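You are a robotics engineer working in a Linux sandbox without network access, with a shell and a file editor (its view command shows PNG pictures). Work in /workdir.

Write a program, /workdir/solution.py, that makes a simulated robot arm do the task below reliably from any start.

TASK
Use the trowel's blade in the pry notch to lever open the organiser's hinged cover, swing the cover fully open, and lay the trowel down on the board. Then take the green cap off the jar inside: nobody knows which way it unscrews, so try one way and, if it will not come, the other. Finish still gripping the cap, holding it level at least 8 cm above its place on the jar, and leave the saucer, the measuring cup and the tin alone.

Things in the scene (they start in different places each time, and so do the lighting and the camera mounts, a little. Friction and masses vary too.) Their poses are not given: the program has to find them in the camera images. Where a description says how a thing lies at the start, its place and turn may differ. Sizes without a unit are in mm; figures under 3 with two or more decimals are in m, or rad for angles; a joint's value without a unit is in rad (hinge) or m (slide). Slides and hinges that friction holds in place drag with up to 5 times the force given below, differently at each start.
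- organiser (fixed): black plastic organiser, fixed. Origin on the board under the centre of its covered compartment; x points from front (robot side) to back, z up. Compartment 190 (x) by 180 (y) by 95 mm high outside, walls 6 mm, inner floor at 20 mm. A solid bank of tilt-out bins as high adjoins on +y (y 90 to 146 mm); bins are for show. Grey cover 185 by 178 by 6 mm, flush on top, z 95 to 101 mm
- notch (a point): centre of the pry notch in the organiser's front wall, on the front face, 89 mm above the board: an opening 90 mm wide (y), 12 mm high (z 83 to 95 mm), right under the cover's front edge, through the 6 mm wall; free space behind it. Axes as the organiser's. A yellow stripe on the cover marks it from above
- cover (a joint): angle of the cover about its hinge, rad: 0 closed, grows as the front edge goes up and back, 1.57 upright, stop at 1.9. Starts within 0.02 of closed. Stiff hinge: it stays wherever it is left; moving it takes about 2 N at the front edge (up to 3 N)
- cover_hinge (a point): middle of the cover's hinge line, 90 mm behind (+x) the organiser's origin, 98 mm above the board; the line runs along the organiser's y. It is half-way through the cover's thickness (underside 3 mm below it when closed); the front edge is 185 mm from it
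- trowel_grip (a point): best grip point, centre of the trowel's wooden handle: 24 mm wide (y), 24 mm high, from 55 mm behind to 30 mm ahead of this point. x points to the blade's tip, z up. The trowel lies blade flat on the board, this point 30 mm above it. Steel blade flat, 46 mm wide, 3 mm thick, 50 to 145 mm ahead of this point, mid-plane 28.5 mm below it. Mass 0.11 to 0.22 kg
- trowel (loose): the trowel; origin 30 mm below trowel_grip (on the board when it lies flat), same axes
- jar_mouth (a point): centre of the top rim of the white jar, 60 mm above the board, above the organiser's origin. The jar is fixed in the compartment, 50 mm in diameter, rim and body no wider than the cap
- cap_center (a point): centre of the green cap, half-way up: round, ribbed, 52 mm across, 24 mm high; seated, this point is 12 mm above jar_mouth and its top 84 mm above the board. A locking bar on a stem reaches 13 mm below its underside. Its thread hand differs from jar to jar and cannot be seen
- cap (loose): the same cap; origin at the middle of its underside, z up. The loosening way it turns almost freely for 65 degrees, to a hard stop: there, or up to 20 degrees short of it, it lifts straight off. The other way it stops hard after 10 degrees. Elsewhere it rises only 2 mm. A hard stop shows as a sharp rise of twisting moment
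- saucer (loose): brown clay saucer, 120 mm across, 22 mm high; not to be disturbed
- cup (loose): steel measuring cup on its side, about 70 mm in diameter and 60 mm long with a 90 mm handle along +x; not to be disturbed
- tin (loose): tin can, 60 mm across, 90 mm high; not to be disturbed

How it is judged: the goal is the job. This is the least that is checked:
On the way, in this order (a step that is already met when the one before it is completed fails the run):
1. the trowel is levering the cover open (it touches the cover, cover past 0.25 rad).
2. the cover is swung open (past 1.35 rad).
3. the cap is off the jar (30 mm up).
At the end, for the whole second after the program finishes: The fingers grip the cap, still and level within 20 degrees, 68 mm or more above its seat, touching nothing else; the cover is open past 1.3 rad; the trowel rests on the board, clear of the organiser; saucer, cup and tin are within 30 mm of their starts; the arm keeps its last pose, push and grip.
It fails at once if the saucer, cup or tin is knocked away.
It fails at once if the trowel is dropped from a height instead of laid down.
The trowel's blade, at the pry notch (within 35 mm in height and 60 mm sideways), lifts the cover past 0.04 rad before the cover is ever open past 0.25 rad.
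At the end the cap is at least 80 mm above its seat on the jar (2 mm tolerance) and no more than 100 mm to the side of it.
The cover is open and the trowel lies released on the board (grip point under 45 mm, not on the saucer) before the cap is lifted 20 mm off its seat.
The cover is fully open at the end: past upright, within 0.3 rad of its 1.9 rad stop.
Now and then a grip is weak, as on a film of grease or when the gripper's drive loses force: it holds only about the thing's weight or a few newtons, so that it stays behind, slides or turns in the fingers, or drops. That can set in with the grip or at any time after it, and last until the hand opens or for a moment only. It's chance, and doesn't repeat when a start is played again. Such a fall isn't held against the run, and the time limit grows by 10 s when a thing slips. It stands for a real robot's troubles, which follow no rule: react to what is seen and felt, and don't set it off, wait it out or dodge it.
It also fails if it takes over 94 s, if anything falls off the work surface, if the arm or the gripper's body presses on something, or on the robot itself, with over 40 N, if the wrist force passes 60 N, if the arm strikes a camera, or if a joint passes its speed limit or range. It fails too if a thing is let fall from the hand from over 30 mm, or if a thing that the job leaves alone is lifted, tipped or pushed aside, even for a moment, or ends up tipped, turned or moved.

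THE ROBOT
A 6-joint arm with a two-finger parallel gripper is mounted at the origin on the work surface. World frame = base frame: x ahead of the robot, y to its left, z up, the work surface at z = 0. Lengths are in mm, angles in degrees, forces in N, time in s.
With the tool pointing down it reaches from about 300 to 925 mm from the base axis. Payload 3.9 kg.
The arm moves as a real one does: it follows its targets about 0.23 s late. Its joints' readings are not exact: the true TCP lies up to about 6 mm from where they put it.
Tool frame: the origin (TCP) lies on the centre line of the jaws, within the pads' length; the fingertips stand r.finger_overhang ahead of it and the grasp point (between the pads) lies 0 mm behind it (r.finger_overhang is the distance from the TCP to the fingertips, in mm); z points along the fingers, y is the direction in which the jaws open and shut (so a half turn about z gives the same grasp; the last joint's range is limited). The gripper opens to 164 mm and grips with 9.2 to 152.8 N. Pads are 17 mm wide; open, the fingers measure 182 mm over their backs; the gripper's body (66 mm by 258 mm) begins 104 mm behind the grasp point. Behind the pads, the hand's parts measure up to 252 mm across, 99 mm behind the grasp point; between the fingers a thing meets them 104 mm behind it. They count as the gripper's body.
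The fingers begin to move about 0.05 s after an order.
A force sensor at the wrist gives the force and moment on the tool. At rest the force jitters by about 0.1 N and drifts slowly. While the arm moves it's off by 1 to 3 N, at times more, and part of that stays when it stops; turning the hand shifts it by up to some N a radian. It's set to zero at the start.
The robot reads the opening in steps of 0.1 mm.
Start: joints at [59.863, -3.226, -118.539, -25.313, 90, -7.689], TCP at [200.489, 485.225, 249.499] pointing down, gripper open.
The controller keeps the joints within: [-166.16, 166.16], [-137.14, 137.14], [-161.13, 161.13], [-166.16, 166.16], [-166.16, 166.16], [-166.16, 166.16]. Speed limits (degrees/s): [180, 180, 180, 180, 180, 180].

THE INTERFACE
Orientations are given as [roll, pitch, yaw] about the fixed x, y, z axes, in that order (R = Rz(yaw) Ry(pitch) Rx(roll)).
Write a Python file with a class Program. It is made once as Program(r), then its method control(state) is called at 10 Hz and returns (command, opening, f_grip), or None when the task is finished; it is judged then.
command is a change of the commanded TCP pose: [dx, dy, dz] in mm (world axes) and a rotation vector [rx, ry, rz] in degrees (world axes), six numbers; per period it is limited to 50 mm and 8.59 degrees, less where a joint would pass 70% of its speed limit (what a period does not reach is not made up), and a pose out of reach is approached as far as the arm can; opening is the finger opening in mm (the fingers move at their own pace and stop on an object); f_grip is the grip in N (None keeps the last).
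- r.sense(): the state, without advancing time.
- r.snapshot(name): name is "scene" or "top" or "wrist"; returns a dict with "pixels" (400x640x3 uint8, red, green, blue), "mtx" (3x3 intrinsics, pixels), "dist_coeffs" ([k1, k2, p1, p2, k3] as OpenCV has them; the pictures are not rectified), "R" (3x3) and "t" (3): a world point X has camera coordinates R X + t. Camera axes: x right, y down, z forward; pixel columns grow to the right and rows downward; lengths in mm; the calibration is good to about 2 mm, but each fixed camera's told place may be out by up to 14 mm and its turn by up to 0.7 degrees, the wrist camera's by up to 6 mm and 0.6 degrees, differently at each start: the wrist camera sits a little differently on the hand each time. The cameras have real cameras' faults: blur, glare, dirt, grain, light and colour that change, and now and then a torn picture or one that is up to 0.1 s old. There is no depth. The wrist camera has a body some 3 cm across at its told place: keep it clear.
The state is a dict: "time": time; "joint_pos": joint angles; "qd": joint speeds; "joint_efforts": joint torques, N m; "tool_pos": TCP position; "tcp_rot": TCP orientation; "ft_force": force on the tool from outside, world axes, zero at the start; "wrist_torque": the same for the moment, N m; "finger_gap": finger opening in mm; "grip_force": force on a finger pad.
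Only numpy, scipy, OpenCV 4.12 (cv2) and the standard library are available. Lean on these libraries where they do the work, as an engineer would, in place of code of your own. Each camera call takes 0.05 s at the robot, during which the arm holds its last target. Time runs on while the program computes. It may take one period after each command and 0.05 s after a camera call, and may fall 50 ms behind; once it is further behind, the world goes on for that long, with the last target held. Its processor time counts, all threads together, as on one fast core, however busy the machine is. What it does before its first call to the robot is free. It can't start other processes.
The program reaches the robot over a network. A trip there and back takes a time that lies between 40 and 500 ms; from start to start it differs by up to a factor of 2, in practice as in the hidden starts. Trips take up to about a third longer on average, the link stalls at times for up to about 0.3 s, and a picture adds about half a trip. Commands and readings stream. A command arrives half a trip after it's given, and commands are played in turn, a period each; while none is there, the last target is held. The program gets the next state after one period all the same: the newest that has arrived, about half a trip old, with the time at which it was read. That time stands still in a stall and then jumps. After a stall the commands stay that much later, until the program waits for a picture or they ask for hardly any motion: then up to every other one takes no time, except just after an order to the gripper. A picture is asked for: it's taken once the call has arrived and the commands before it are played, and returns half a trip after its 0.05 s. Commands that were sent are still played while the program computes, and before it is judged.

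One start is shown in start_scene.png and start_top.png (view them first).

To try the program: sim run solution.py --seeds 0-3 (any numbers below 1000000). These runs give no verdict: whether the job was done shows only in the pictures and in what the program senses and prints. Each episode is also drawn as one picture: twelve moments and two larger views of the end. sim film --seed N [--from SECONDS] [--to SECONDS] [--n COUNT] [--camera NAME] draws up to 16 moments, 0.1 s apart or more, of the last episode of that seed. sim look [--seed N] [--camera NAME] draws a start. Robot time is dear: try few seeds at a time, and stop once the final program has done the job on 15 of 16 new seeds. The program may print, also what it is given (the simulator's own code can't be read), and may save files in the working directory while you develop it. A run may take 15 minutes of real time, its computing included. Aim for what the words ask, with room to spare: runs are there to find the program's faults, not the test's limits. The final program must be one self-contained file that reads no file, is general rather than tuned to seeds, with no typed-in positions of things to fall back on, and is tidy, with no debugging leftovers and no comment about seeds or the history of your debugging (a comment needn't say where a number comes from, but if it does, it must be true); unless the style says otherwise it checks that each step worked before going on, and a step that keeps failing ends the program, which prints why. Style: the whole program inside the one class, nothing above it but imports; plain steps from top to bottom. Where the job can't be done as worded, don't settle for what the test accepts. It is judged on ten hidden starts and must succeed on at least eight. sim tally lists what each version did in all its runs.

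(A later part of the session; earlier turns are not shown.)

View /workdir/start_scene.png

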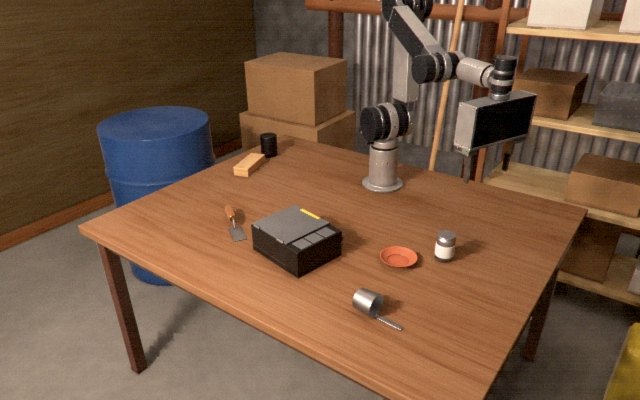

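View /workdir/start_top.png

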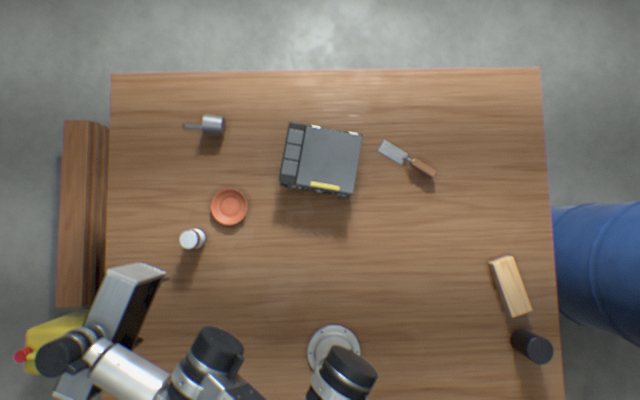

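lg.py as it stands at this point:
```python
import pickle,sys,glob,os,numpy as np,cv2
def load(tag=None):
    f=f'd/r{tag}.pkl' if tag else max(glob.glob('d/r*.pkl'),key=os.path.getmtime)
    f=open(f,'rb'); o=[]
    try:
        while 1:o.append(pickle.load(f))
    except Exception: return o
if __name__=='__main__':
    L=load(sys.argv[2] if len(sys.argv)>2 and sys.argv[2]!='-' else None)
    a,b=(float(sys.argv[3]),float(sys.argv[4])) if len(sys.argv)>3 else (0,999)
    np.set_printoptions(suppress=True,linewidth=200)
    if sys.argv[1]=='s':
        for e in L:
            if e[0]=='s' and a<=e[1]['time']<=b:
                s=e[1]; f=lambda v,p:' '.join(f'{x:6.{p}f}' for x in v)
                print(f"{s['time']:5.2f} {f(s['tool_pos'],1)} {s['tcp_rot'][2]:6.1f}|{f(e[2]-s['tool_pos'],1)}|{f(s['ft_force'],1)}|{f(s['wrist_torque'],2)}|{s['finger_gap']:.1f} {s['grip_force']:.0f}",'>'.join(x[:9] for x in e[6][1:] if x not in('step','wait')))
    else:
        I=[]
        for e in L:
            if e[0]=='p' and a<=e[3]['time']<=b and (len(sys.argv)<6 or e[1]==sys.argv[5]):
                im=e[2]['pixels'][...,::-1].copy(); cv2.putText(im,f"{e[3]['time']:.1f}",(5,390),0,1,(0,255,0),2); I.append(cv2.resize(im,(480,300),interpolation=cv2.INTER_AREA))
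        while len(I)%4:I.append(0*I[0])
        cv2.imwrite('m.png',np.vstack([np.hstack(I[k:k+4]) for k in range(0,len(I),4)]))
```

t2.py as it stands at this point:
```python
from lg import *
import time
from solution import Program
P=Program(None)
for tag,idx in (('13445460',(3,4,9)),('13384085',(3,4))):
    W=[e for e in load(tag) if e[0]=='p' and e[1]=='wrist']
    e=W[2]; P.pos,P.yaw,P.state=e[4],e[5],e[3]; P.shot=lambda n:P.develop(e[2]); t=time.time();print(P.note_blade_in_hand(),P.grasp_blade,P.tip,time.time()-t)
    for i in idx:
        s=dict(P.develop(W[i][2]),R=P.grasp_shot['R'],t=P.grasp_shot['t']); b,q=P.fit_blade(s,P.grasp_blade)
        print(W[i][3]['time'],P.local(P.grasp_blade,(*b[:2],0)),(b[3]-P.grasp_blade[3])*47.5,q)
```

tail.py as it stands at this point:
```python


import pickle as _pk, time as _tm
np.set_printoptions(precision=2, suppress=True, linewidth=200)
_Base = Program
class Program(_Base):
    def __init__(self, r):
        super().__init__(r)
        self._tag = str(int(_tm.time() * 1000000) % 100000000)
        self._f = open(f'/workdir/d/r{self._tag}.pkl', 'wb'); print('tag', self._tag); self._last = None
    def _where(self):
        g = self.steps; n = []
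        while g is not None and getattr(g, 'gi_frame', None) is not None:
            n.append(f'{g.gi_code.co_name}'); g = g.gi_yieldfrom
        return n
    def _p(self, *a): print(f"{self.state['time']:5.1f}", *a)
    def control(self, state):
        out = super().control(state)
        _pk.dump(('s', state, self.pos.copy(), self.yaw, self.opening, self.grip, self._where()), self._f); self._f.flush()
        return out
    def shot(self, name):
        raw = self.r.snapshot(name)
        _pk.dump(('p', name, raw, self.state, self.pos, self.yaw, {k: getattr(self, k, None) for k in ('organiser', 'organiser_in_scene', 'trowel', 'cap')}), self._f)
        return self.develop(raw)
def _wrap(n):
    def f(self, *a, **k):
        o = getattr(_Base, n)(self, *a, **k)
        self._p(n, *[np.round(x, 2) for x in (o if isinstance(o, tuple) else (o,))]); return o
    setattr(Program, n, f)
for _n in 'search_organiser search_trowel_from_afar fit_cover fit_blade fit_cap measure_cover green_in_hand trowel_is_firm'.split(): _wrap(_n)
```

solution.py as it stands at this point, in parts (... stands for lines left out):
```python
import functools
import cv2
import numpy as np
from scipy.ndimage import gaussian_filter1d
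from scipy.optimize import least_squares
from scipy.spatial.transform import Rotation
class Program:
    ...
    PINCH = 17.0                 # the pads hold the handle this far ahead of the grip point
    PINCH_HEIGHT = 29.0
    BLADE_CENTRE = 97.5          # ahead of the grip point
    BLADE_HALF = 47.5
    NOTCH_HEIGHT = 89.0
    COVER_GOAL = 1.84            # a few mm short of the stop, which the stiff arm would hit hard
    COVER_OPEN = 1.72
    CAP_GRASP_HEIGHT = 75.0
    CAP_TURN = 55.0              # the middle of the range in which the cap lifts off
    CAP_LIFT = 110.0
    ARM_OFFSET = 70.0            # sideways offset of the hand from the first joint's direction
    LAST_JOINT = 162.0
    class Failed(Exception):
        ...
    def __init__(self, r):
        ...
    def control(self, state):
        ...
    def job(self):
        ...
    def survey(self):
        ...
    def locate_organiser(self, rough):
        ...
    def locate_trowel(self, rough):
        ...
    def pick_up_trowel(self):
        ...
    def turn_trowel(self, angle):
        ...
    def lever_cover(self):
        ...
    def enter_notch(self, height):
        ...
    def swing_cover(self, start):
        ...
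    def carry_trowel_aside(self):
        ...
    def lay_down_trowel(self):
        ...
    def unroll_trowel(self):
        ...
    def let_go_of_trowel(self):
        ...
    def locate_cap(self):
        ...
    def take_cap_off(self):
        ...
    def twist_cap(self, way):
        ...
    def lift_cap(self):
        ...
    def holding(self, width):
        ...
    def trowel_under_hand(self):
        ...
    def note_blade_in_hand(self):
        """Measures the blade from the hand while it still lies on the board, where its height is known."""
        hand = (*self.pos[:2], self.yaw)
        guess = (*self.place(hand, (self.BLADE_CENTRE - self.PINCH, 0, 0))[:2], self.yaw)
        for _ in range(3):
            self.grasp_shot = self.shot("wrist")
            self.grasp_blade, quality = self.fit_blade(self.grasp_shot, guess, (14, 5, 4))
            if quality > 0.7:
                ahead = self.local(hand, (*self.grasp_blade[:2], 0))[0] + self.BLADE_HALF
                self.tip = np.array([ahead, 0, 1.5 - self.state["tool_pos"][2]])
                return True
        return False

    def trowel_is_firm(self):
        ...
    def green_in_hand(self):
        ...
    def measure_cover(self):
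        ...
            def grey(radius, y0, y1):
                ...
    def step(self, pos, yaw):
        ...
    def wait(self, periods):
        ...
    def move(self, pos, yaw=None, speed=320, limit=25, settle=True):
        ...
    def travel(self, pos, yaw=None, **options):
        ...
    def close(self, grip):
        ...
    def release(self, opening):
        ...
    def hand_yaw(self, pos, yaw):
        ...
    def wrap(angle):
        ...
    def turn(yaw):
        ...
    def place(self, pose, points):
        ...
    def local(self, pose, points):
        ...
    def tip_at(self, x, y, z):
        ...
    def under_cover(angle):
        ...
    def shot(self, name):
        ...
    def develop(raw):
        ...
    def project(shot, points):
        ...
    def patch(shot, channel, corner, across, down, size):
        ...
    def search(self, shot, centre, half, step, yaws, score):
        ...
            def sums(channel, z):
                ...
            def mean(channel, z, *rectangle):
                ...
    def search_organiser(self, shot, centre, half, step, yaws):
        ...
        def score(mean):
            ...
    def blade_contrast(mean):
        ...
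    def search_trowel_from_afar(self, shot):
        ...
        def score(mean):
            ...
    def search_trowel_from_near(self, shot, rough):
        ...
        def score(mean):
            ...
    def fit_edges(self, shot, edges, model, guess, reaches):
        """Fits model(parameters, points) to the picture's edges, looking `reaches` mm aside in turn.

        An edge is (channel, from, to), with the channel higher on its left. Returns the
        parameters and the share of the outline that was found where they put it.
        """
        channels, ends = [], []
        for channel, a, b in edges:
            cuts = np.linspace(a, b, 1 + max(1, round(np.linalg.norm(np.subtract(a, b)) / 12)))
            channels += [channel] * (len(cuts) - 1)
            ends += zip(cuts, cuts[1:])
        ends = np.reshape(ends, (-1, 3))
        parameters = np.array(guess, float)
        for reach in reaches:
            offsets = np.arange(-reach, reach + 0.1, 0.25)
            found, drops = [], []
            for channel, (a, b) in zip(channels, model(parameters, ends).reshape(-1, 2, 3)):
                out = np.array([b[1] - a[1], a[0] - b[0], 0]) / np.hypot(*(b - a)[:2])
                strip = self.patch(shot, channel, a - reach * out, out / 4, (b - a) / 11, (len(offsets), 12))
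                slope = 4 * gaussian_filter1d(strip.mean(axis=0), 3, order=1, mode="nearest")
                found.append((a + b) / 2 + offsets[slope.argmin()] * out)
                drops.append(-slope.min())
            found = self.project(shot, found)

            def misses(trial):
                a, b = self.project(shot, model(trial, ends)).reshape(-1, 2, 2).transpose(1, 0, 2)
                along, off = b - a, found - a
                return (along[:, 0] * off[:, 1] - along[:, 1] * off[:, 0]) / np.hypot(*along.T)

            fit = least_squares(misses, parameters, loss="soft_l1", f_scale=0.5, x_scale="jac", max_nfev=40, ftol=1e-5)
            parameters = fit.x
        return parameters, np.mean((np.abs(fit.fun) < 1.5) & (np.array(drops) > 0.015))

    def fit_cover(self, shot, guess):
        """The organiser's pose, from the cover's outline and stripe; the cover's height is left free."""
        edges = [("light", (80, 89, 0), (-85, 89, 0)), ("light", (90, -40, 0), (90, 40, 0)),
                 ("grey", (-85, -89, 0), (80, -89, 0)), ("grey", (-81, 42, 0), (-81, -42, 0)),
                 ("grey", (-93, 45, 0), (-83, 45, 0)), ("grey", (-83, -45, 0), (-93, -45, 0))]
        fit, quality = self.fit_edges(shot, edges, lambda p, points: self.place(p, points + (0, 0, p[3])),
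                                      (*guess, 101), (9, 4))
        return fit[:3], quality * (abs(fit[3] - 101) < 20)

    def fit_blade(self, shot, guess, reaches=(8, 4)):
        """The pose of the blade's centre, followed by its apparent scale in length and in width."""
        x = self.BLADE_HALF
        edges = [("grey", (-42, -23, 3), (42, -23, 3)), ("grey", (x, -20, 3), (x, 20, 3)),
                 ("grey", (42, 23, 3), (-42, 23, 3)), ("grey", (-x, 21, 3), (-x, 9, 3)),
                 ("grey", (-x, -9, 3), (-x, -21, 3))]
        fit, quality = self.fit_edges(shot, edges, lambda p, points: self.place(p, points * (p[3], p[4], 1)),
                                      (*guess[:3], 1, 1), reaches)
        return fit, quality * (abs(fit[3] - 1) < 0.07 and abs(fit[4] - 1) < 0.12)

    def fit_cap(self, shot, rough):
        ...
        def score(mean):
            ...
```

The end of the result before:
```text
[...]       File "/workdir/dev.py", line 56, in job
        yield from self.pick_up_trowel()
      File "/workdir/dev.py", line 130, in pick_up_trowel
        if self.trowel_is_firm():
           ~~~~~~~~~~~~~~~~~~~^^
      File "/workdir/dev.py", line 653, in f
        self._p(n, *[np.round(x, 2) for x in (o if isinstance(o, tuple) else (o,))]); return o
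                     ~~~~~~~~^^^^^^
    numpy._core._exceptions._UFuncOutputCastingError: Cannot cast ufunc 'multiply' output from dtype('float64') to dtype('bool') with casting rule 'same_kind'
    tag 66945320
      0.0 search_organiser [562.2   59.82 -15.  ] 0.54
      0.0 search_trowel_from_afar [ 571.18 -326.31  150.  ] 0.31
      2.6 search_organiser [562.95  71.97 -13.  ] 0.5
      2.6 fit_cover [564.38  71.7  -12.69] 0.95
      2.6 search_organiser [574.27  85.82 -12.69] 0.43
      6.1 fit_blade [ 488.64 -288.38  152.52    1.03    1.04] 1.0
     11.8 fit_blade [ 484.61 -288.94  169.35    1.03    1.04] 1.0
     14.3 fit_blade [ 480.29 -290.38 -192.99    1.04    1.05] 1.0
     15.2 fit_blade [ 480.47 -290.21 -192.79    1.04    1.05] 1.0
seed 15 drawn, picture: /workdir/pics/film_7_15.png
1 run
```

```bash
cd /workdir; sed -i 's/np.round(x, 2) for x/np.round(np.asarray(x, float), 2) for x/' tail.py; python3 - <<'E'
from lg import *
np.set_printoptions(linewidth=250,precision=1,suppress=True)
import solution
from solution import Program
P=Program(None)
ls=solution.least_squares
def f(*a,**k):
    r=ls(*a,**k); print(r.x,r.nfev,r.status,r.fun); return r
solution.least_squares=f
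T=[]
for tag,g in (('56484989',[562.94,136.94,13.]),('56679919',[597.17,-47.51,-14.]),('56685207',[540.6,-7.91,4.]),('66945320',[562.95,71.97,-13.])):
    e=[e for e in load(tag) if e[0]=='p' and e[1]=='wrist'][0]; s=P.develop(e[2]); b,q=P.fit_cover(s,g)
    T.append(cv2.resize(e[2]['pixels'][:270,120:480,::-1],None,fx=2.5,fy=2.5))
cv2.imwrite('m.png',np.vstack([np.hstack(T[:2]),np.hstack(T[2:])]))
E
```

View /workdir/m.png

```text
[562.7 137.2  13.4 104.7] 7 2 [-0.   0.   0.1  0.2  0.3  0.2  0.2  0.1  0.4  0.5  0.3  0.4  0.3  0.4 -0.7 -0.6 -0.8 -0.7 -0.6 -0.8 -0.7  0.3  0.4  0.3  0.3  0.4  0.3  0.4  0.2  0.3  0.2  0.3  0.1 -0.1  0.  -1.7 -1.6 -1.7 -1.7 -1.6 -1.7 -1.6 -2.  -2.1]
[562.8 137.2  13.4 104.7] 3 2 [ 0.  -0.   0.2  0.2  0.2  0.2  0.2  0.2  0.2  0.5  0.5  0.2  0.2  0.4 -0.6 -0.6 -0.9 -0.9 -0.6 -0.9 -0.6  0.3  0.5  0.3  0.3  0.3  0.3  0.3  0.3  0.3  0.3  0.3  0.2 -0.  -0.  -1.6 -1.6 -1.6 -1.6 -1.6 -1.6 -1.6 -1.8 -2.1]
[594.1 -43.8 -11.4 102.9] 11 2 [-0.6 -0.3 -0.2 -0.2 -0.1 -0.1 -0.1 -0.   0.   0.   0.1  0.1  0.4  0.2 -0.1 -0.1 -0.  -0.   0.3  0.   0.3 -0.  -0.   0.   0.1  0.1  0.1  0.2 -0.   0.  -0.4 -0.1 -0.1 -0.3 -0.3  1.4  1.7  1.7  1.8 -2.3 -2.2 -2.2 -2.4 -1.9]
[594.1 -43.8 -11.4 103. ] 3 2 [-0.6 -0.3 -0.3 -0.3 -0.  -0.  -0.  -0.  -0.  -0.   0.2  0.2  0.2  0.2 -0.1 -0.1 -0.1  0.2  0.2  0.2  0.2 -0.  -0.  -0.   0.2  0.   0.2  0.   0.   0.  -0.2 -0.2 -0.2 -0.2 -0.2  1.6  1.9  1.9  1.6 -2.  -2.  -2.2 -2.3 -1.9]
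[541.3  -9.4   2.8 106.5] 11 2 [-0.2  0.1  0.1  0.1  0.1  0.1 -0.2  0.   0.   0.   0.   0.   0.   0.  -0.3 -0.3  0.   0.   0.   0.   0.   0.3  0.3  0.1  0.1  0.1  0.   0.3  0.  -0.2  0.   0.  -0.2 -0.2 -0.2 -1.6 -1.7 -1.7 -1.7  1.8  1.8  1.8 -1.6 -1.8]
[541.3  -9.4   2.7 106.3] 3 2 [-0.2  0.1  0.1  0.1  0.1  0.1 -0.2  0.   0.   0.   0.   0.   0.   0.  -0.2 -0.3  0.   0.   0.   0.   0.   0.3  0.3  0.1  0.1  0.   0.   0.3  0.  -0.2  0.   0.  -0.2 -0.2 -0.2 -1.3 -1.6 -1.6 -1.6  1.7  1.7  1.7 -1.6 -1.9]
[564.4  71.7 -12.7 105.2] 8 2 [ 0.   0.1  0.2  0.2  0.   0.1  0.2  0.2  0.3  0.3  0.4  0.4  0.5  0.3 -0.6 -0.8 -0.7 -0.6 -0.6 -0.5 -0.5  0.2  0.3  0.5  0.4  0.2  0.2  0.3  0.4  0.4  0.2  0.1  0.1 -0.1 -0.  -0.9 -1.1 -1.  -1.  -1.1 -1.1 -1.  -2.2 -2. ]
[564.4  71.7 -12.7 105.2] 3 2 [-0.  -0.   0.2  0.2  0.2  0.2  0.2  0.2  0.2  0.2  0.2  0.2  0.5  0.4 -0.6 -0.6 -0.6 -0.6 -0.6 -0.6 -0.6  0.2  0.2  0.5  0.2  0.2  0.3  0.3  0.3  0.3  0.3  0.3  0.   0.   0.  -0.9 -0.9 -0.9 -0.9 -0.9 -1.1 -1.1 -2.1 -2.1]
```

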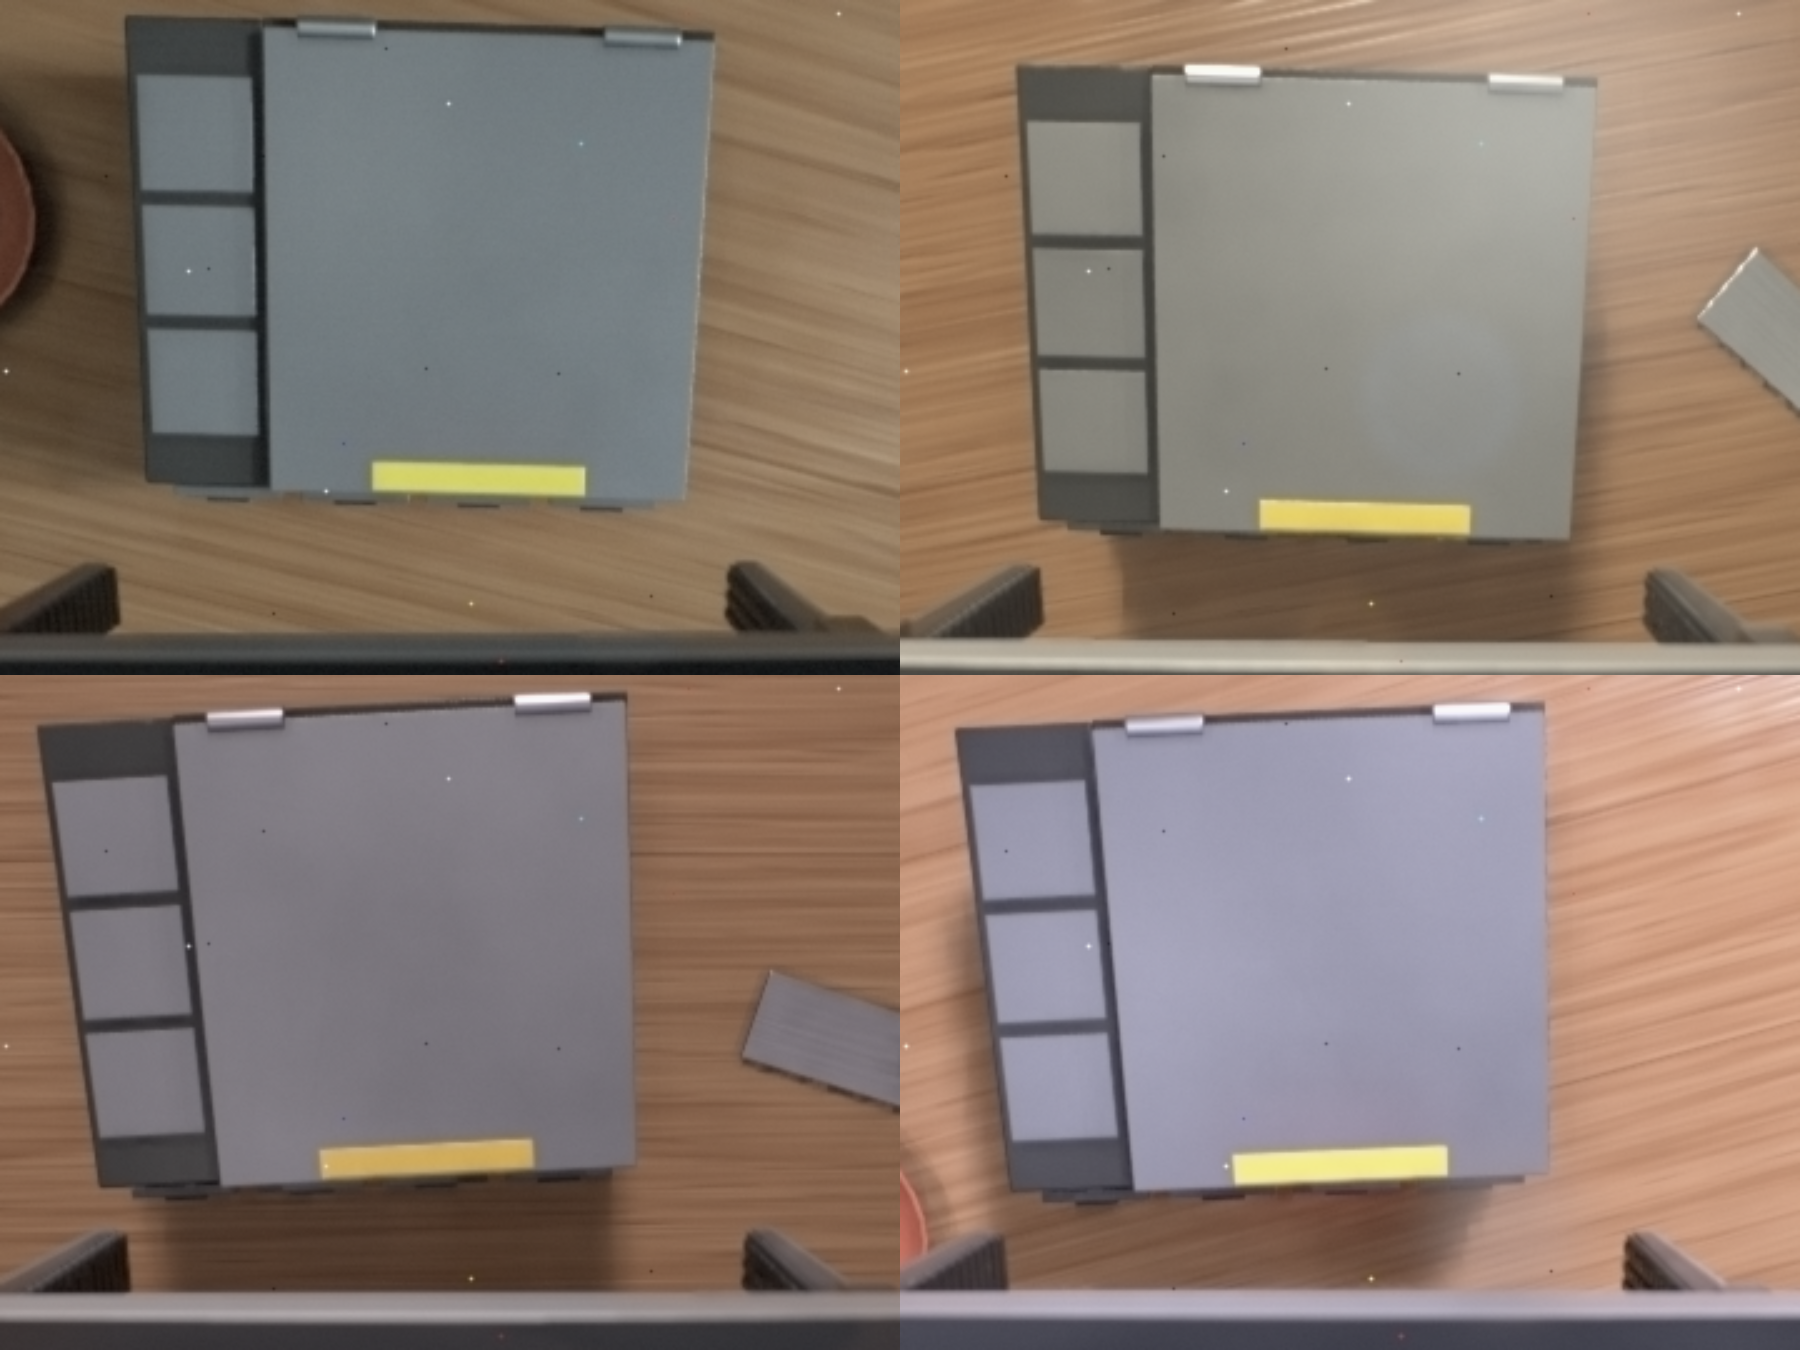

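```bash
cd /workdir; python3 - <<'E'
s=open('solution.py').read()
s=s.replace("""slope = 4 * gaussian_filter1d(strip.mean(axis=0), 3, order=1, mode="nearest")""","""blur = 3 if channel == "light" else 7
                slope = 4 * gaussian_filter1d(strip.mean(axis=0), blur, order=1, mode="nearest")""")
s=s.replace("(-93, 45, 0), (-83, 45, 0)","(-93, 46, 0), (-83, 46, 0)").replace("(-83, -45, 0), (-93, -45, 0)","(-83, -46, 0), (-93, -46, 0)")
s=s.replace("(14, 5, 4))","(14, 6, 5))").replace("reaches=(8, 4)","reaches=(8, 5)").replace("(9, 4))","(9, 5))").replace("(7, 4))","(7, 5))").replace("> 0.015","> 0.01")
open('solution.py','w').write(s)
from lg import *
from solution import Program
P=Program(None)
for tag,g in (('56484989',[562.94,136.94,13.]),('56679919',[597.17,-47.51,-14.]),('56685207',[540.6,-7.91,4.]),('66945320',[562.95,71.97,-13.]),('13445460',[555,29,-14])):
    e=[e for e in load(tag) if e[0]=='p' and e[1]=='wrist'][0]; s=P.develop(e[2]); print(P.fit_cover(s,g))
E
python3 t2.py; cat solution.py tail.py > dev.py; sim run dev.py --seeds 1-3
```

```text
(array([562.77210444, 137.2843091 ,  13.42738613]), np.float64(1.0))
(array([594.05578314, -43.82931736, -11.36945846]), np.float64(0.9772727272727273))
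(array([541.26248251,  -9.54942407,   2.74114267]), np.float64(1.0))
(array([564.1137715 ,  71.68050535, -12.68827787]), np.float64(1.0))
(array([555.61449065,  28.93135616, -13.16866092]), np.float64(1.0))
True [ 490.17035048 -405.67207468  -87.9574642     1.01840703    1.04141445] [131.87252001   0.         -27.97096687] 0.02761673927307129
9.45 [0.08208674 0.21648456 0.        ] -0.04365636614911683 1.0
12.125 [-0.12964183 -0.15910559  0.        ] -0.006573737569828819 1.0
28.725 [-0.21106467 -0.34461062  0.        ] 0.5344836370503764 1.0
True [ 490.55261211 -405.85144551  -87.84617514    1.018789      1.04308001] [130.51880536   0.         -27.97177345] 0.02697014808654785
9.2333 [-3.39752121 -0.24811541  0.        ] -1.6659271451196347 1.0
12.25 [-4.84481753 -0.407563    0.        ] -2.7377984099437707 0.8421052631578947
seed 1: ran (39.82 s, 0.18 s of it while the program computed)
  peaks (forces smoothed over 0.04 s; joint_speed as a share of its limit): {'wrist_N': 7.83, 'joint_speed': 0.57}
  printed:
    tag 7257855
      0.0 search_organiser [556.8  145.79  15.  ] 0.52
      0.0 search_trowel_from_afar [ 407.78 -381.13  110.  ] 0.32
      2.6 search_organiser [562.94 136.94  13.  ] 0.59
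      2.6 fit_cover [562.78 137.31  13.45] 1.0
      2.6 search_organiser [593.05 140.03  13.45] 0.42
      5.3 fit_blade [ 387.73 -316.55  107.19    1.03    1.03] 1.0
      8.0 fit_blade [ 385.39 -316.02  105.9     1.02    1.02] 1.0
      8.9 fit_blade [ 385.25 -315.95  106.      1.02    1.02] 1.0
      8.9 trowel_is_firm 1.0
     11.7 fit_blade [ 385.69 -315.67  105.91    1.01    1.04] 1.0
     11.7 trowel_is_firm 1.0
     23.6 fit_blade [ 385.74 -315.81  105.93    1.      1.04] 1.0
     23.6 trowel_is_firm 1.0
     28.3 fit_blade [688.58 -76.29  12.38   1.02   1.05] 1.0
     28.3 measure_cover 1.86
     30.1 fit_cap [561.89 133.22] 1.0
     31.7 fit_cap [565.35 137.66] 0.0
     33.4 fit_cap [561.8  133.08] 1.0
     35.0 fit_cap [565.33 137.66] 0.0
     36.7 fit_cap [561.79 133.1 ] 1.0
     38.3 fit_cap [565.26 137.64] 0.0
    Giving up: the cap is not seen on the jar
seed 2: ran (46.84 s, 0.15 s of it while the program computed)
  peaks (forces smoothed over 0.04 s; joint_speed as a share of its limit): {'wrist_N': 8.72, 'joint_speed': 0.44}
  printed:
    tag 7254540
      0.0 search_organiser [608.81 -42.17 -10.  ] 0.5
      0.0 search_trowel_from_afar [ 478.24 -321.3    40.  ] 0.32
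      3.0 search_organiser [597.17 -47.51 -14.  ] 0.44
      3.0 fit_cover [594.08 -43.82 -11.39] 0.93
      3.0 search_organiser [601.52 -25.95 -11.39] 0.44
      5.1 fit_blade [ 545.47 -262.98   40.94    1.01    1.02] 1.0
      7.9 fit_blade [ 544.85 -263.41   42.05    1.02    1.02] 1.0
      8.7 fit_blade [ 544.82 -263.4    41.79    1.01    1.02] 1.0
      8.7 trowel_is_firm 1.0
     11.0 fit_blade [ 545.35 -263.08   41.98    1.02    1.02] 1.0
     11.0 trowel_is_firm 1.0
     23.1 fit_blade [ 545.34 -263.23   41.85    1.01    1.01] 1.0
     23.1 trowel_is_firm 1.0
     27.9 fit_blade [ 615.83 -292.63  -10.24    1.03    1.01] 1.0
     27.9 measure_cover 1.86
     29.7 fit_cap [595.4  -46.14] 1.0
     31.4 fit_cap [594.39 -41.4 ] 1.0
    The cap does not come: gripping it anew
     41.3 green_in_hand 0.33
     45.3 green_in_hand 0.35
    Done: the cover is open, the trowel is down and the cap is off
seed 3: ran (45.81 s, 0.15 s of it while the program computed)
  peaks (forces smoothed over 0.04 s; joint_speed as a share of its limit): {'wrist_N': 6.1, 'joint_speed': 0.55}
  printed:
    tag 7294700
      0.0 search_organiser [540. -28.   0.] 0.51
      0.0 search_trowel_from_afar [ 463.27 -331.85   70.  ] 0.26
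      2.9 search_organiser [540.6   -7.91   4.  ] 0.56
      2.9 fit_cover [541.23  -9.54   2.76] 1.0
      2.9 search_organiser [544.98 -15.71   2.76] 0.4
      4.9 fit_blade [ 498.93 -228.48   73.41    1.02    1.04] 1.0
      7.3 fit_blade [ 498.79 -228.41   73.49    1.02    1.04] 1.0
      8.3 fit_blade [ 498.67 -228.56   73.26    1.03    1.05] 1.0
      8.3 trowel_is_firm 1.0
     10.7 fit_blade [ 498.66 -228.13   73.66    1.03    1.04] 1.0
     10.7 trowel_is_firm 1.0
     22.7 fit_blade [ 498.74 -228.19   73.47    1.03    1.03] 1.0
     22.7 trowel_is_firm 1.0
     27.2 fit_blade [ 623.48 -244.1     2.84    1.03    1.03] 1.0
     27.2 measure_cover 1.86
     28.9 fit_cap [541.16 -11.18] 1.0
     30.5 fit_cap [541.5   -9.89] 1.0
    The cap does not come: gripping it anew
     40.5 green_in_hand 0.41
     44.4 green_in_hand 0.43
    Done: the cover is open, the trowel is down and the cap is off
seed 1 drawn, picture: /workdir/pics/film_10_1.png
seed 2 drawn, picture: /workdir/pics/film_10_2.png
seed 3 drawn, picture: /workdir/pics/film_10_3.png
3 run
```

```bash
cd /workdir; python3 - <<'E'
from lg import *
np.set_printoptions(linewidth=250,precision=2,suppress=True)
import solution
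from solution import Program
P=Program(None)
ls=solution.least_squares
def f(*a,**k):
    r=ls(*a,**k); print(r.x,r.nfev,r.status,r.fun); return r
solution.least_squares=f
T=[]
for tag,a in (('7257855',(29,32)),('7254540',(29,32)),('7294700',(28,31))):
  for e in [e for e in load(tag) if e[0]=='p' and e[1]=='wrist' and a[0]<e[3]['time']<a[1]]:
    s=P.develop(e[2]); P.yaw=e[5]; b,q=P.fit_cap(s,e[6]['organiser'][:2])
    T.append(cv2.resize(e[2]['pixels'][130:260,220:380,::-1],None,fx=4,fy=4))
cv2.imwrite('m.png',np.vstack([np.hstack(T[::2]),np.hstack(T[1::2])]))
E
python3 lg.py s 7294700 30 46 | cut -c1-140 | awk 'NR%2'
```

View /workdir/m.png

View /workdir/pics/film_10_3.png

```text
[561.9  133.16   1.11] 11 2 [ 0.05 -0.35 -0.22  0.17  0.32  0.26  0.02  0.13 -0.18 -0.39 -0.23  0.03  0.1   0.23]
[561.89 133.22   1.11] 3 2 [-0.08 -0.34 -0.05  0.23  0.25  0.26  0.01  0.02 -0.23 -0.23 -0.23  0.04  0.04  0.31]
[565.26 137.66   1.13] 12 4 [-0.34  0.04  0.19  0.67  0.11 -0.41 -0.4  -0.14  0.09  0.27  0.13 -0.09 -0.11  0.07]
[565.35 137.66   1.13] 4 4 [-0.38 -0.08  0.22  0.52  0.26 -0.25 -0.24 -0.24  0.03  0.3   0.01 -0.28 -0.03  0.23]
[595.36 -46.13   1.03] 8 4 [-0.13  0.04  0.16 -0.04 -0.31  0.17  0.33 -0.1  -0.03  0.02 -0.49  0.1   0.17 -0.  ]
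[595.4  -46.14   1.03] 3 2 [-0.    0.01  0.02  0.02 -0.24  0.02  0.29  0.01  0.01 -0.   -0.29 -0.03  0.24 -0.05]
[594.29 -41.37   1.02] 8 2 [-0.68 -0.24  0.21  0.42  0.68  0.23 -0.12 -0.64 -0.27  0.21 -0.33 -0.26  0.41  0.26]
[594.39 -41.4    1.02] 3 2 [-0.69 -0.1   0.21  0.23  0.52  0.28 -0.24 -0.49 -0.22  0.31 -0.24 -0.26  0.27  0.24]
[541.33 -11.13   1.08] 8 2 [-0.22  0.11 -0.06  0.44  0.28 -0.23 -0.27 -0.9   0.24  0.23  0.08  0.01 -0.01 -0.06]
[541.16 -11.18   1.08] 5 4 [-0.2   0.03 -0.02  0.22  0.46 -0.09 -0.09 -0.88 -0.06  0.24  0.02  0.07  0.12 -0.11]
[541.56  -9.96   1.09] 10 4 [-0.08  0.03  0.14 -0.27  0.18  0.18 -0.   -0.34 -0.03  0.13 -0.16  0.19  0.04 -0.07]
[541.5   -9.89   1.09] 4 4 [-0.02 -0.04 -0.06 -0.08  0.18  0.18  0.18 -0.34 -0.06 -0.04 -0.02  0.01  0.03  0.06]
30.04  541.5   -9.3  175.5  -13.2|  -0.2   -0.2   -0.5|   0.6    0.3    0.2| -0.02  -0.02  -0.02|120.0 0 locate_ca>travel>move
30.24  541.5   -9.3  175.5  -21.7|  -0.2   -0.2   -0.5|  -0.1   -0.6    0.1| -0.03  -0.02  -0.02|120.0 0 locate_ca>travel>move
30.44  541.5   -9.3  175.5  -24.2|  -0.2   -0.2   -0.5|   0.5   -0.8   -0.4| -0.02  -0.03  -0.00|120.0 0 locate_ca>travel>move
30.76  541.5   -9.2  175.5  -24.7|   0.2   -0.8  -22.1|   0.0   -0.5   -0.6| -0.02  -0.01  -0.01|119.8 0 take_cap_>travel>move
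30.96  542.2   -9.3  169.8  -24.7|   0.3   -1.4  -52.6|   0.1   -0.0    1.5| -0.02  -0.01  -0.01|95.4 0 take_cap_>travel>move
31.16  542.9   -9.4  142.9  -24.7|  -0.3   -1.5  -38.7|   0.1   -0.6    0.2| -0.03  -0.03  -0.01|78.5 0 take_cap_>travel>move
31.35  542.8   -9.5  118.6  -24.7|  -0.2   -1.4  -26.1|   0.2   -0.3   -1.3| -0.03  -0.03  -0.01|78.0 0 take_cap_>travel>move
31.56  543.0   -9.9  103.1  -24.7|  -0.4   -0.9  -22.3|   0.1   -0.3   -0.4| -0.03  -0.02  -0.01|78.0 0 take_cap_>travel>move
31.76  543.0  -10.4   90.8  -24.7|  -0.4   -0.5  -15.8|   0.4   -1.4   -0.5| -0.02  -0.03  -0.00|78.0 0 take_cap_>travel>move
31.96  542.8  -10.5   79.9  -24.7|  -0.2   -0.4   -4.9|   0.3   -0.4   -1.3| -0.01  -0.03   0.01|78.0 0 take_cap_>travel>move
32.16  542.8  -10.5   76.3  -24.7|  -0.3   -0.3   -1.3|   0.2   -0.3   -0.4| -0.03  -0.03   0.00|78.0 0 take_cap_>close
32.36  542.9  -10.6   75.7  -24.7|  -0.3   -0.3   -0.7|  -0.1   -0.3   -0.5| -0.02  -0.02  -0.01|67.7 0 take_cap_>close
32.56  542.9  -10.5   75.6  -24.7|  -0.3   -0.4   -0.6|  -0.4   -0.3    0.4| -0.01   0.06  -0.00|51.6 15 take_cap_>close
32.76  542.9  -10.5   75.6  -24.7|  -0.3   -0.3   -0.6|  -0.7   -0.3    1.2|  0.01   0.11  -0.01|51.6 15 take_cap_>twist_cap
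32.96  542.9  -10.5   75.6  -24.4|  -0.3   -0.3   -0.6|  -0.0   -0.5    1.5| -0.03  -0.00  -0.02|51.6 15 take_cap_>twist_cap
33.16  543.0  -10.5   75.6  -21.6|  -0.4   -0.3   -0.6|  -0.2   -0.5    1.8| -0.04  -0.02  -0.02|51.6 15 take_cap_>twist_cap
33.36  542.9  -10.5   75.6  -17.9|  -0.3   -0.3   -0.6|   0.2   -1.4    2.4| -0.14  -0.02  -0.02|51.6 15 take_cap_>twist_cap
33.56  542.9  -10.8   75.6  -13.9|  -0.3   -0.1   -0.6|   1.7   -3.6    1.1| -0.81  -0.39  -0.03|51.6 15 take_cap_>twist_cap
33.76  542.9  -10.9   75.6   -8.6|  -0.3    0.0   -0.6|   0.5   -1.1    1.6| -0.13   0.09  -0.68|51.7 15 take_cap_>twist_cap
33.96  542.8  -10.9   75.5   -9.1|  -0.2   -0.0   -0.5|  -0.5   -1.1    1.9| -0.19   0.18  -0.18|51.7 15 take_cap_>twist_cap
34.16  542.9  -10.7   75.5  -11.1|  -0.3   -0.1   -0.5|   0.1   -0.9    1.4| -0.13   0.03   0.01|51.7 15 take_cap_>twist_cap
34.36  542.9  -10.7   75.5  -11.5|  -0.3   -0.2   -0.5|   0.2   -0.5    1.5| -0.10   0.02   0.00|51.7 15 take_cap_>release
34.56  542.8  -10.6   75.4  -11.6|  -0.3   -0.2   -0.4|   0.4    0.0   -0.3| -0.02  -0.03   0.00|62.0 0 take_cap_>release
34.76  542.7  -10.6   75.4  -11.6|  -0.2   -0.3   -0.4|   0.4   -0.1   -0.5| -0.03  -0.02  -0.00|77.6 0 take_cap_>travel>move
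34.96  542.7  -10.6   75.3   -9.5|  -0.1   -0.3   -0.3|   0.3   -0.1   -0.1| -0.02  -0.02  -0.01|78.0 0 take_cap_>travel>move
35.16  542.7  -10.6   75.3   -0.6|  -0.2   -0.3   -0.3|  -0.4   -0.6   -0.2| -0.01  -0.02  -0.00|78.0 0 take_cap_>travel>move
35.35  542.7  -10.6   75.3   11.7|  -0.1   -0.3   -0.3|   1.5   -0.0   -0.1| -0.03  -0.03  -0.00|78.0 0 take_cap_>travel>move
35.56  542.7  -10.5   75.4   25.6|  -0.2   -0.3   -0.4|   0.2    0.3    0.4| -0.02  -0.02  -0.01|78.0 0 take_cap_>travel>move
35.76  542.8  -10.6   75.4   34.2|  -0.2   -0.3   -0.4|   0.4   -0.5   -0.1| -0.02  -0.04   0.00|78.0 0 take_cap_>travel>move
35.96  542.7  -10.6   75.3   36.7|  -0.1   -0.3   -0.3|   0.0    0.1   -0.0|  0.01  -0.02  -0.00|78.0 0 take_cap_>travel>move
36.15  542.8  -10.4   75.4   37.2|  -0.2   -0.4   -0.4|  -0.1   -0.1   -0.4| -0.02  -0.00  -0.00|78.0 0 take_cap_>travel>move
36.36  542.7  -10.4   75.3   37.3|  -0.2   -0.5   -0.3|  -0.1   -0.1   -0.3| -0.01  -0.02   0.00|78.0 0 take_cap_>travel>move
36.56  542.7  -10.4   75.3   37.3|  -0.2   -0.5   -0.3|  -0.0   -0.1   -0.3| -0.02  -0.01  -0.00|78.0 0 take_cap_>travel>move
36.76  542.7  -10.4   75.3   37.3|  -0.2   -0.4   -0.3|  -0.1   -0.1   -0.3| -0.00  -0.03   0.01|78.0 0 take_cap_>travel>move
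36.96  542.7  -10.4   75.3   37.3|  -0.1   -0.5   -0.3|  -0.0   -0.1   -0.3| -0.01  -0.02   0.01|78.0 0 take_cap_>travel>move
37.16  542.7  -10.5   75.3   37.3|  -0.1   -0.4   -0.3|   0.0   -0.0   -0.3| -0.02  -0.01   0.01|78.0 0 take_cap_>travel>move
37.36  542.7  -10.5   75.3   37.3|  -0.1   -0.4   -0.3|   0.1   -0.1   -0.2| -0.02  -0.01  -0.01|78.0 0 take_cap_>travel>move
37.55  542.7  -10.5   75.3   37.3|  -0.1   -0.3   -0.3|   0.1   -0.2   -0.3| -0.01  -0.03  -0.01|78.0 0 take_cap_>travel>move
37.76  542.7  -10.5   75.3   37.3|  -0.1   -0.4   -0.3|   0.1   -0.1   -0.3| -0.00  -0.03   0.01|77.8 0 take_cap_>close
37.96  542.7  -10.5   75.4   37.3|  -0.2   -0.4   -0.4|   0.1   -0.1   -0.4| -0.03  -0.02  -0.01|53.4 0 take_cap_>close
38.16  542.7  -10.9   75.5   37.3|  -0.2    0.0   -0.5|   0.1   -0.9    0.1| -0.26  -0.07  -0.01|51.6 15 take_cap_>close
38.36  542.7  -10.9   75.5   37.3|  -0.2   -0.0   -0.5|   0.0   -1.0    0.1| -0.25  -0.08  -0.01|51.6 15 take_cap_>twist_cap
38.56  542.7  -10.8   75.5   35.8|  -0.2   -0.1   -0.5|   0.2   -0.9    0.6| -0.05   0.04   0.01|51.6 15 take_cap_>twist_cap
38.76  542.7  -10.6   75.5   32.4|  -0.2   -0.3   -0.5|  -0.1   -0.1    0.1| -0.01   0.02  -0.00|51.6 15 take_cap_>twist_cap
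38.96  542.7  -10.6   75.5   28.5|  -0.2   -0.3   -0.5|  -0.7    0.2    0.8| -0.01   0.06   0.00|51.6 15 take_cap_>twist_cap
39.15  542.7  -10.6   75.5   24.4|  -0.2   -0.3   -0.5|   0.2   -0.8    1.3| -0.00   0.06   0.00|51.6 15 take_cap_>twist_cap
39.36  542.8  -10.6   75.5   17.7|  -0.2   -0.3   -0.5|  -0.2    0.2    1.6|  0.02   0.11   0.01|51.6 15 take_cap_>twist_cap
39.56  542.8  -10.6   75.5   10.4|  -0.2   -0.3   -0.5|  -0.4    0.1    2.2|  0.04   0.14   0.01|51.6 15 take_cap_>twist_cap
39.75  542.8  -10.6   75.5    3.4|  -0.2   -0.3   -0.5|  -1.0   -0.2    3.0|  0.04   0.14   0.02|51.6 15 take_cap_>twist_cap
39.96  542.8  -10.6   75.5   -4.3|  -0.2   -0.3   -0.5|  -0.7   -0.6    1.9|  0.04   0.12   0.01|51.6 15 take_cap_>twist_cap
40.16  542.8  -10.6   75.5  -11.7|  -0.2   -0.3   -0.5|  -0.8   -1.0    1.8|  0.07   0.13   0.01|51.6 15 take_cap_>twist_cap
40.36  542.8  -10.5   75.6  -16.4|  -0.2   -0.3   -0.5|  -0.8   -0.4    1.9|  0.05   0.14   0.01|51.6 15 take_cap_>twist_cap
40.67  542.8  -10.5   75.6  -17.6|  -0.2   -0.4    4.0|  -0.6   -0.6    2.0|  0.04   0.14   0.01|51.6 15 take_cap_>lift_cap>move
40.88  542.1  -10.4   76.5  -17.7|   0.5   -0.5    7.5|  -0.2   -0.2   -0.4| -0.02  -0.00  -0.00|51.6 15 take_cap_>lift_cap>move
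41.08  542.5  -10.5   80.8  -17.7|   0.0   -0.4    7.7|  -0.4   -0.1   -0.6| -0.03  -0.03  -0.00|51.6 15 take_cap_>lift_cap>move
41.27  542.7  -10.5   85.2  -17.7|  -0.2   -0.4    7.8|   0.4   -0.6   -0.7| -0.02  -0.02   0.00|51.6 15 take_cap_>lift_cap>move
41.48  542.8  -10.5   89.9  -17.7|  -0.2   -0.4   14.6|  -0.0   -0.8   -0.7| -0.02  -0.02  -0.00|51.2 40 take_cap_>lift_cap>travel>move
41.67  542.7  -10.5   95.7  -17.7|  -0.1   -0.4   31.8|  -0.5   -0.4   -1.7| -0.02  -0.01   0.01|51.2 40 take_cap_>lift_cap>travel>move
41.87  542.9  -10.5  110.6  -17.7|  -0.3   -0.3   39.9|   0.2   -1.2   -1.5| -0.02  -0.03  -0.00|51.2 40 take_cap_>lift_cap>travel>move
42.08  543.2  -10.6  133.0  -17.7|  -0.6   -0.3   40.5|   0.2   -0.4   -0.5| -0.03  -0.01  -0.01|51.2 40 take_cap_>lift_cap>travel>move
42.27  543.2  -10.6  155.7  -17.7|  -0.6   -0.3   29.3|  -0.9   -0.3   -0.9| -0.02  -0.03  -0.00|51.2 40 take_cap_>lift_cap>travel>move
42.48  543.2  -10.6  175.5  -17.7|  -0.7   -0.3    9.6|  -0.3   -0.7   -0.2| -0.02  -0.01  -0.02|51.2 40 take_cap_>lift_cap>travel>move
42.67  542.9  -10.5  183.4  -17.7|  -0.4   -0.4    1.6|  -0.1   -0.2   -0.0| -0.03  -0.02   0.00|51.2 40 take_cap_>lift_cap>travel>move
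42.87  542.7  -10.5  185.0  -17.7|  -0.1   -0.4    0.1|   0.0   -0.2   -1.0| -0.02  -0.02  -0.00|51.2 40 take_cap_>lift_cap>travel>move
43.08  542.7  -10.5  185.3  -17.7|  -0.2   -0.4   -0.3|  -0.1   -0.3   -1.0| -0.01  -0.03  -0.00|51.2 40 take_cap_>lift_cap>travel>move
43.27  542.8  -10.5  185.4  -17.7|  -0.2   -0.4   -0.4|   0.1   -0.3   -0.7| -0.01  -0.03   0.01|51.2 40 take_cap_>lift_cap>travel>move
43.48  542.8  -10.5  185.5  -17.7|  -0.2   -0.4   -0.5|  -0.1   -0.3   -0.8| -0.01  -0.02   0.00|51.2 40 take_cap_>lift_cap>travel>move
43.67  542.8  -10.5  185.5  -17.7|  -0.2   -0.4   -0.5|  -0.0   -0.3   -0.9| -0.02  -0.03  -0.00|51.2 40 take_cap_>lift_cap>travel>move
43.88  542.8  -10.5  185.5  -17.7|  -0.2   -0.4   -0.5|  -0.1   -0.4   -0.8| -0.01  -0.03  -0.01|51.2 40 take_cap_>lift_cap>travel>move
44.08  542.8  -10.5  185.5  -17.7|  -0.2   -0.3   -0.5|  -0.1   -0.4   -0.9| -0.02  -0.02  -0.00|51.2 40 take_cap_>lift_cap>travel>move
44.27  542.8  -10.5  185.5  -17.7|  -0.2   -0.4   -0.5|  -0.0   -0.3   -0.9| -0.02  -0.02  -0.00|51.2 40 take_cap_>lift_cap>travel>move
```

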